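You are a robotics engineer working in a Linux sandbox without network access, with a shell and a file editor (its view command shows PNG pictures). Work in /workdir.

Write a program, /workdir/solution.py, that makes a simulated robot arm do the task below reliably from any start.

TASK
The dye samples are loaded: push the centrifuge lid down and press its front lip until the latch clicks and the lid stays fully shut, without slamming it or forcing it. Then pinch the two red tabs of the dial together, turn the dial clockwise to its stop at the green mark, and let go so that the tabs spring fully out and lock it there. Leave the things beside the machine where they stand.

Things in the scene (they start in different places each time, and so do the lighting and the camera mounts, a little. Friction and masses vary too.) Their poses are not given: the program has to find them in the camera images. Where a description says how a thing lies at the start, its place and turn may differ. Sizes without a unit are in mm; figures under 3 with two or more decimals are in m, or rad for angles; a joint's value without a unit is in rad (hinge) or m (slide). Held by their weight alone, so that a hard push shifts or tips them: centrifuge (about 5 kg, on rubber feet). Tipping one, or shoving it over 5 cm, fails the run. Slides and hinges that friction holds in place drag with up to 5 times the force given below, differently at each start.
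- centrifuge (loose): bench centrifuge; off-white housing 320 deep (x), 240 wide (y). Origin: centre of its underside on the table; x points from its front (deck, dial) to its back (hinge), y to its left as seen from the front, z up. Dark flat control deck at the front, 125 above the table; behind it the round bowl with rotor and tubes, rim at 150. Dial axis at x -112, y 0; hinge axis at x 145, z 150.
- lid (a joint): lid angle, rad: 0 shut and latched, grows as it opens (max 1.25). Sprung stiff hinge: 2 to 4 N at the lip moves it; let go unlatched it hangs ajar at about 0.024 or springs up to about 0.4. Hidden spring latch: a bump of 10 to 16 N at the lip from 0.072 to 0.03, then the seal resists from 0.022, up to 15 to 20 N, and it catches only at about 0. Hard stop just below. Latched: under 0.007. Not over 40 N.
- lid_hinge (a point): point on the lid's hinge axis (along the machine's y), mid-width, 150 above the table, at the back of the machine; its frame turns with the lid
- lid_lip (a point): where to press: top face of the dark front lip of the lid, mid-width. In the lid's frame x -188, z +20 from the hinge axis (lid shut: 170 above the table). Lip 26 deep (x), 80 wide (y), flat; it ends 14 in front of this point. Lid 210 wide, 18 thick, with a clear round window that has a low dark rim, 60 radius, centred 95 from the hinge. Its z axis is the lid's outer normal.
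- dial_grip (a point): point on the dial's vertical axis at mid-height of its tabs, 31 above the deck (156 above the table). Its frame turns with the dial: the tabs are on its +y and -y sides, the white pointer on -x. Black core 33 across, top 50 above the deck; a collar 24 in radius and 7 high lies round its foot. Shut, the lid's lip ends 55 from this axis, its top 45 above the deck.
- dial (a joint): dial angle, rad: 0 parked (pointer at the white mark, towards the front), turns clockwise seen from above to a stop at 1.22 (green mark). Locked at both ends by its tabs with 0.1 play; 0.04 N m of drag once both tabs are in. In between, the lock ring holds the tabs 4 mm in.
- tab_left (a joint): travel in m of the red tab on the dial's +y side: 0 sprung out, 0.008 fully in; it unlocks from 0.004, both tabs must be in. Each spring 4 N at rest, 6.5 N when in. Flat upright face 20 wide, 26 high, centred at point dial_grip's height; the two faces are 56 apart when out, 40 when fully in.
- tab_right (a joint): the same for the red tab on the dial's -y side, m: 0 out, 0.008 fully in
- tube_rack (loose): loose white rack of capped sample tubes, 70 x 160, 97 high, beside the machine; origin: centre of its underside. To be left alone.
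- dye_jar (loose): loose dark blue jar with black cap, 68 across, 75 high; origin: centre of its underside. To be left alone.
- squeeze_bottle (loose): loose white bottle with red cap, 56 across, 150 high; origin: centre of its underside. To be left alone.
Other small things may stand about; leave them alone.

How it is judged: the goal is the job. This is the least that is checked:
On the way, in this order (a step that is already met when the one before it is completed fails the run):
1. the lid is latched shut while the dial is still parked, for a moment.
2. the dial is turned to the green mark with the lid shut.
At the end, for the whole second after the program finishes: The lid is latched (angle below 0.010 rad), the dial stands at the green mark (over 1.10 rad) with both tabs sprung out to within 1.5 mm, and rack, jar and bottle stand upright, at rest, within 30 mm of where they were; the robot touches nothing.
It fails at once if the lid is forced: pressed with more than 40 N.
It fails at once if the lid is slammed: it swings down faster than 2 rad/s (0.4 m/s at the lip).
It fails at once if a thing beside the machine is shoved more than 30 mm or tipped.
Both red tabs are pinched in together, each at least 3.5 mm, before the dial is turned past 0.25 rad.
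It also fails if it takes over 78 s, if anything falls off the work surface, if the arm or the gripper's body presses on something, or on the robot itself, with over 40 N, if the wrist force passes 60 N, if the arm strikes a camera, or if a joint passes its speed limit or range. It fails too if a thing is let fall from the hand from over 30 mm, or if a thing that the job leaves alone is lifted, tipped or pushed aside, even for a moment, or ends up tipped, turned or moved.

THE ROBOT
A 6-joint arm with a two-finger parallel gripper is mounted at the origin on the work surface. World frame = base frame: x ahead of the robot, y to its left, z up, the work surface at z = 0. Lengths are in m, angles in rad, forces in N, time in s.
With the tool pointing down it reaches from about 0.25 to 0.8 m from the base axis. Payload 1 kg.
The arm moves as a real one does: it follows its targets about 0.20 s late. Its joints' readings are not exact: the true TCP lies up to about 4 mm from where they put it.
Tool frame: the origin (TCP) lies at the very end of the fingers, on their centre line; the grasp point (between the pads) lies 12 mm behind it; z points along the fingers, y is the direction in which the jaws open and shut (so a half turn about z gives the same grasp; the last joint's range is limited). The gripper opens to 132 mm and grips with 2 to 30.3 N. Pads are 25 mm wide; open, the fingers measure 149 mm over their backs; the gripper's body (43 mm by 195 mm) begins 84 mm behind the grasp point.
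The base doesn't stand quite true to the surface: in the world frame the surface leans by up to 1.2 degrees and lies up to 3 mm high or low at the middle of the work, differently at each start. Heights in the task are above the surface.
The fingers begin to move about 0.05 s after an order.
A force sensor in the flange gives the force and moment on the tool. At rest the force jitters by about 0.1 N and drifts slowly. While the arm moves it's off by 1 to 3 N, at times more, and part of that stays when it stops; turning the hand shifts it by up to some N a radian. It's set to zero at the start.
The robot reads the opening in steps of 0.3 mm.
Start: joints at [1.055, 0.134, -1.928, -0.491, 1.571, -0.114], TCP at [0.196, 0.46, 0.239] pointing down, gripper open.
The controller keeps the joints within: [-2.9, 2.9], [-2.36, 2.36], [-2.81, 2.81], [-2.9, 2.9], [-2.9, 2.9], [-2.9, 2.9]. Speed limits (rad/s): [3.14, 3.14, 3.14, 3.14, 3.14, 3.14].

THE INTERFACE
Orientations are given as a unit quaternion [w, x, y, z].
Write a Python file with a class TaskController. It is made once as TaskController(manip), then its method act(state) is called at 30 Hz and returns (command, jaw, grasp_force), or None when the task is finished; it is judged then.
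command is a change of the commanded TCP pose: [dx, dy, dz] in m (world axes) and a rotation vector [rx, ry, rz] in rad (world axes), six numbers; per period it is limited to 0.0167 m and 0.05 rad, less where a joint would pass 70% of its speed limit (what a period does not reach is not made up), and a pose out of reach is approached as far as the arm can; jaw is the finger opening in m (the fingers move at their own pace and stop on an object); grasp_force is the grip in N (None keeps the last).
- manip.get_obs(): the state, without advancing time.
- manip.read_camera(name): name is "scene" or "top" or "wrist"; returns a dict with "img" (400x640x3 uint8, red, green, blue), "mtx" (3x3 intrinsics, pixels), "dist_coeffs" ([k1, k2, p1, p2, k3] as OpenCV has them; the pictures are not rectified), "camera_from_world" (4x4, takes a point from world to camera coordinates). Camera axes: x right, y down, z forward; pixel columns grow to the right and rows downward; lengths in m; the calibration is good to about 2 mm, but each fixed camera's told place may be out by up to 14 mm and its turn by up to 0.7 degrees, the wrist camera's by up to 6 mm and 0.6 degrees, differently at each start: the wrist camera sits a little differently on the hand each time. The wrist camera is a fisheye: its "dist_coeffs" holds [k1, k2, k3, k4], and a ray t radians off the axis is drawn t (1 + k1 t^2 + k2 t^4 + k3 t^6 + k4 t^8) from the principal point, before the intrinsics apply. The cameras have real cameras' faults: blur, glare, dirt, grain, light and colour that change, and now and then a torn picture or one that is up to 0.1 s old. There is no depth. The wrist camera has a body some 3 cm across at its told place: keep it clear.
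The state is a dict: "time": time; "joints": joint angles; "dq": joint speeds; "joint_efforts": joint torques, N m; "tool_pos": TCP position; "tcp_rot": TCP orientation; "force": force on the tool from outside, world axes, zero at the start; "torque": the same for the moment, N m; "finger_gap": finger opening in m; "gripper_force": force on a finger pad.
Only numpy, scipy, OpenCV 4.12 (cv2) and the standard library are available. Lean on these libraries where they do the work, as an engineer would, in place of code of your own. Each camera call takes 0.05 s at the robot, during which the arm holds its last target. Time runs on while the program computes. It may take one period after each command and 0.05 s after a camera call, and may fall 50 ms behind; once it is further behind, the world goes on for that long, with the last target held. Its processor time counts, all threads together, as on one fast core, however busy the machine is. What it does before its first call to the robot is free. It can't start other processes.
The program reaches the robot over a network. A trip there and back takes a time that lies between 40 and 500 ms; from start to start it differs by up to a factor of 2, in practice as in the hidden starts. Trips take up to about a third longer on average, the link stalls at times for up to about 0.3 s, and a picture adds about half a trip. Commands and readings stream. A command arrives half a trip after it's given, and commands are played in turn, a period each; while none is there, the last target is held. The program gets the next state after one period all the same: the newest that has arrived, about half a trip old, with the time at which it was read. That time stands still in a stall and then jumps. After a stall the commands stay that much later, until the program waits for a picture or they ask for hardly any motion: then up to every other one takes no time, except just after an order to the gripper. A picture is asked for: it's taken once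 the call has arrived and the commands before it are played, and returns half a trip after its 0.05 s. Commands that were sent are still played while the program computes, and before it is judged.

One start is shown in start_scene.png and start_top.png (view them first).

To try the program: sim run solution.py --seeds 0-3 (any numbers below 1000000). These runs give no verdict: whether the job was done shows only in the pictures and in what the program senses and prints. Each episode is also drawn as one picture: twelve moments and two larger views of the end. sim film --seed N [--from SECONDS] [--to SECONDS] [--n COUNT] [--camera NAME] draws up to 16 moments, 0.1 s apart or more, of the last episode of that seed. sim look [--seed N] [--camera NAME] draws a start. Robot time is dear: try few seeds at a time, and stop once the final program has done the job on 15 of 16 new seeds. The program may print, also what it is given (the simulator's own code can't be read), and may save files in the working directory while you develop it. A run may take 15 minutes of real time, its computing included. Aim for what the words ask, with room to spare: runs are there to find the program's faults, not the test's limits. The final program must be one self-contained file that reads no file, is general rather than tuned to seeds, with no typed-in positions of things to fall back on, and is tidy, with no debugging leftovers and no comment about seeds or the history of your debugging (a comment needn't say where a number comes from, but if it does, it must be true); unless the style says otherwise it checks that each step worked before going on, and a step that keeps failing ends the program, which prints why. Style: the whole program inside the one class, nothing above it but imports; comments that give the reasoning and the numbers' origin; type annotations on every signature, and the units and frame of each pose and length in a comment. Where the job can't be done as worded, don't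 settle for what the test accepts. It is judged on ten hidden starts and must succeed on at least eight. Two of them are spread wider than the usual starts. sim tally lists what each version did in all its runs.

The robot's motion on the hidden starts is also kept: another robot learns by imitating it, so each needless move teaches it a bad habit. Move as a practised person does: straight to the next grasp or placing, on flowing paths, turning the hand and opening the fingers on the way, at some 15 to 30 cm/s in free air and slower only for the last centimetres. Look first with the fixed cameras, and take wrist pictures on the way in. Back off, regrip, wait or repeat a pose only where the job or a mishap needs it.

View /workdir/start_scene.png

View /workdir/start_top.png

```bash
cd /workdir; ls -la; sim --help; sim run --help; sim look --help; sim film --help; nproc; python3 -V
```

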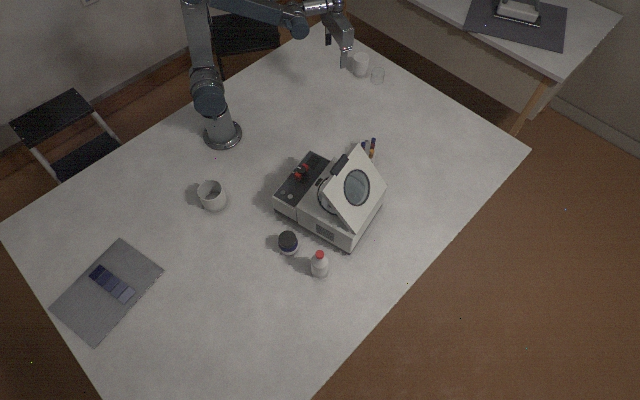

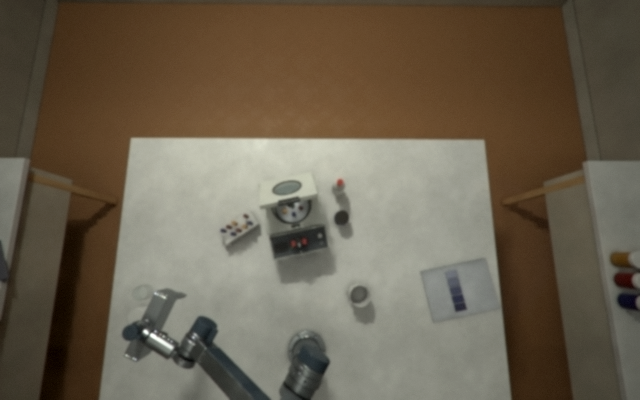

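```text
total 708
drwxr-xr-x  3 agent agent   4096 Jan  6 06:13 .
drwxr-xr-x 23 root  root    4096 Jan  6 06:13 ..
drwxr-xr-x  2 agent agent   4096 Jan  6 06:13 pics
-rw-r--r--  1 agent agent 413904 Jan  1  1970 start_scene.png
-rw-r--r--  1 agent agent 292201 Jan  1  1970 start_top.png
usage: sim [-h] {run,look,film,tally} ...

positional arguments:
  {run,look,film,tally}

options:
  -h, --help            show this help message and exit
usage: sim run [-h] [--seeds SEEDS] [--film] program

positional arguments:
  program

options:
  -h, --help     show this help message and exit
  --seeds SEEDS
  --film
usage: sim look [-h] [--seed SEED] [--camera CAMERA]

options:
  -h, --help       show this help message and exit
  --seed SEED
  --camera CAMERA
usage: sim film [-h] [--seed SEED] [--from START] [--to STOP] [--n N]
                [--camera CAMERA]

options:
  -h, --help       show this help message and exit
  --seed SEED
  --from START
  --to STOP
  --n N
  --camera CAMERA
4
Python 3.13.15
```

```bash
cd /workdir; for s in 0 1 2; do sim look --seed $s; done; sim look --seed 0 --camera wrist; ls -la pics; sim tally; python3 -c "import matplotlib" ; python3 -m pip list 2>/dev/null
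```

```text
picture: /workdir/pics/look_1.png
picture: /workdir/pics/look_2.png
picture: /workdir/pics/look_3.png
picture: /workdir/pics/look_4.png
total 1280
drwxr-xr-x 2 agent agent   4096 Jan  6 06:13 .
drwxr-xr-x 3 agent agent   4096 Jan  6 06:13 ..
-rw-r--r-- 1 agent agent 450546 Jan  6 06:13 look_1.png
-rw-r--r-- 1 agent agent 317050 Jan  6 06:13 look_2.png
-rw-r--r-- 1 agent agent 313797 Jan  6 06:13 look_3.png
-rw-r--r-- 1 agent agent 216193 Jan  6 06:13 look_4.png
no runs yet
Traceback (most recent call last):
  File "<string>", line 1, in <module>
    import matplotlib
ModuleNotFoundError: No module named 'matplotlib'
```

View /workdir/pics/look_1.png

View /workdir/pics/look_2.png

View /workdir/pics/look_3.png

View /workdir/pics/look_4.png

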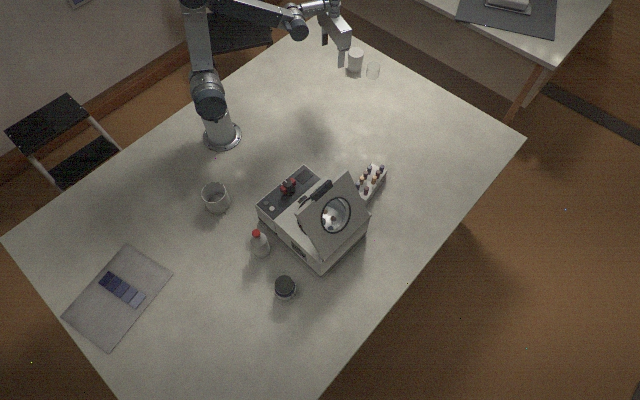

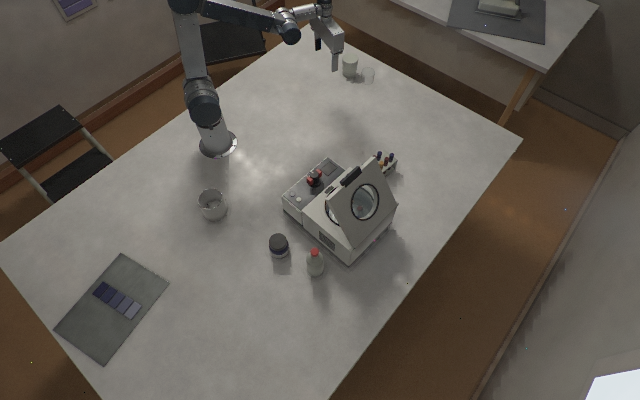

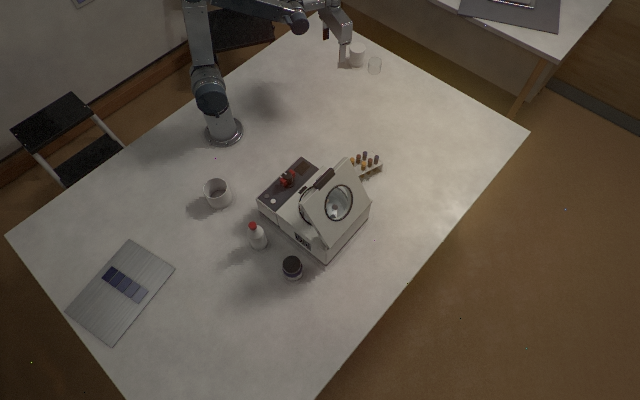

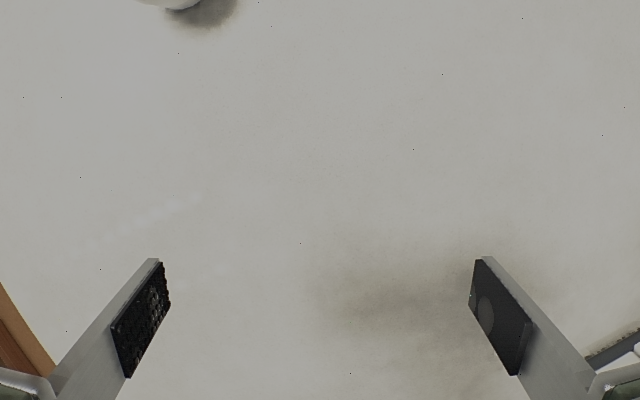

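```bash
cd /workdir; mkdir -p dev data; cat > dev/grab.py <<'E'
import numpy as np, pickle, time, os
class TaskController:
    def __init__(s, manip):
        s.m=manip
    def act(s, st):
        d={'st':st}
        for c in ['scene','top','wrist']:
            d[c]=s.m.read_camera(c); print(c, s.m.get_obs()['time'])
        d['scene2']=s.m.read_camera('scene'); d['top2']=s.m.read_camera('top')
        np.set_printoptions(precision=4,suppress=True)
        n=len(os.listdir('/workdir/data'))
        if n==0:
            print(st)
            for c in ['scene','top','wrist']: print(c,{k:v for k,v in d[c].items() if k!='img'})
        pickle.dump(d,open('/workdir/data/g_%d.pkl'%time.time_ns(),'wb'))
        return None
E
time sim run dev/grab.py --seeds 0-0; ls data
```

```text
seed 0: ran (2.38 s)
  peaks (forces smoothed over 0.04 s; joint_speed as a share of its limit): {'wrist_N': 0.05, 'joint_speed': 0.0}
  printed:
    scene 0.1583
    top 0.375
    wrist 0.5667
    {'time': 0.0, 'joints': array([ 1.0552,  0.1345, -1.9283, -0.4906,  1.5708, -0.1138]), 'dq': array([ 0.0008, -0.0006,  0.0024, -0.0008, -0.0009,  0.0003]), 'joint_efforts': array([ -0.0384, -17.0897,  12.636 ,  -1.9354,  -0.009 ,   0.0017]), 'tool_pos': array([0.1954, 0.46  , 0.238 ]), 'tcp_rot': array([ 0.0003,  0.834 ,  0.5518, -0.0006]), 'force': array([0., 0., 0.]), 'torque': array([-0.    , -0.0004,  0.0003]), 'gripper_force': 0.0, 'finger_gap': 0.13178600000000001}
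    scene {'mtx': array([[384.2167,   0.    , 321.6667],
           [  0.    , 384.0944, 199.2389],
           [  0.    ,   0.    ,   1.    ]]), 'dist_coeffs': array([ 0.0076, -0.0499, -0.0001, -0.0005,  0.0331]), 'camera_from_world': array([[ 0.7467,  0.6651,  0.0084, -0.4134],
           [ 0.5775, -0.6419, -0.5045, -0.2427],
           [-0.3302,  0.3816, -0.8634,  1.6138],
           [ 0.    ,  0.    ,  0.    ,  1.    ]])}
    top {'mtx': array([[291.0222,   0.    , 317.7222],
           [  0.    , 291.0222, 204.2333],
           [  0.    ,   0.    ,   1.    ]]), 'dist_coeffs': array([0., 0., 0., 0., 0.]), 'camera_from_world': array([[-0.013 , -0.9999, -0.0099, -0.0308],
           [-0.9871,  0.0144, -0.1595,  0.6181],
           [ 0.1596,  0.0077, -0.9871,  1.2475],
           [ 0.    ,  0.    ,  0.    ,  1.    ]])}
    wrist {'mtx': array([[419.3,   0. , 319.5],
           [  0. , 419. , 199.5],
           [  0. ,   0. ,   1. ]]), 'dist_coeffs': array([-0.012,  0.   ,  0.   ,  0.   ]), 'camera_from_world': array([[ 0.9205, -0.3907, -0.0013, -0.0002],
           [-0.3724, -0.8784,  0.2994,  0.4366],
           [-0.1181, -0.2752, -0.9541,  0.5509],
           [ 0.    ,  0.    ,  0.    ,  1.    ]])}
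1 run
g_1799216060644488571.pkl

real	0m7.409s
user	0m0.042s
sys	0m0.008s
```

```bash
cd /workdir; sim run dev/grab.py --seeds 1-11 | grep -v peaks | tr '\n' ' '; ls data pics; cat > dev/mont.py <<'E'
import pickle,glob,cv2,numpy as np
fs=sorted(glob.glob('data/g_*.pkl'))
for cam in ['scene','top']:
    T=[]
    for f in fs:
        d=pickle.load(open(f,'rb'))[cam]
        p=d['camera_from_world']@[.5,0.0,.15,1]; u=d['mtx']@p[:3]/p[2]
        r=90 if cam=='scene' else 75
        c=cv2.getRectSubPix(d['img'],(2*r,2*r),(u[0],u[1]))
        T.append(cv2.resize(c,(450,450),interpolation=cv2.INTER_CUBIC))
    cv2.imwrite('m_%s.png'%cam,np.vstack([np.hstack(T[i:i+4]) for i in range(0,12,4)])[:,:,::-1])
E
python3 dev/mont.py
```

View /workdir/m_scene.png

View /workdir/m_top.png

```text
seed 1: ran (2.51 s)   printed:     scene 0.1667     top 0.4083     wrist 0.65 seed 2: ran (2.61 s)   printed:     scene 0.2583     top 0.5083     wrist 0.7417 seed 3: ran (2.33 s)   printed:     scene 0.1583     top 0.3667     wrist 0.5667 seed 4: ran (2.48 s)   printed:     scene 0.175     top 0.4167     wrist 0.6667 seed 5: ran (2.43 s)   printed:     scene 0.1167     top 0.5083     wrist 0.6917 seed 6: ran (2.59 s)   printed:     scene 0.1583     top 0.4     wrist 0.625 seed 7: ran (2.38 s)   printed:     scene 0.15     top 0.3667     wrist 0.575 seed 8: ran (2.74 s)   printed:     scene 0.225     top 0.5083     wrist 0.7917 seed 9: ran (2.27 s)   printed:     scene 0.15     top 0.3417     wrist 0.5417 seed 10: ran (2.29 s)   printed:     scene 0.1583     top 0.35     wrist 0.55 seed 11: ran (2.68 s)   printed:     scene 0.1833     top 0.45     wrist 0.7333 11 run data:
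g_1799216060644488571.pkl
g_1799216078720255005.pkl
g_1799216079126961703.pkl
g_1799216080822377390.pkl
g_1799216081016578829.pkl
g_1799216087761035504.pkl
g_1799216088299888328.pkl
g_1799216091227237702.pkl
g_1799216091877614908.pkl
g_1799216096122774062.pkl
g_1799216096903047816.pkl
g_1799216100129698800.pkl

pics:
look_1.png
look_2.png
look_3.png
look_4.png
```

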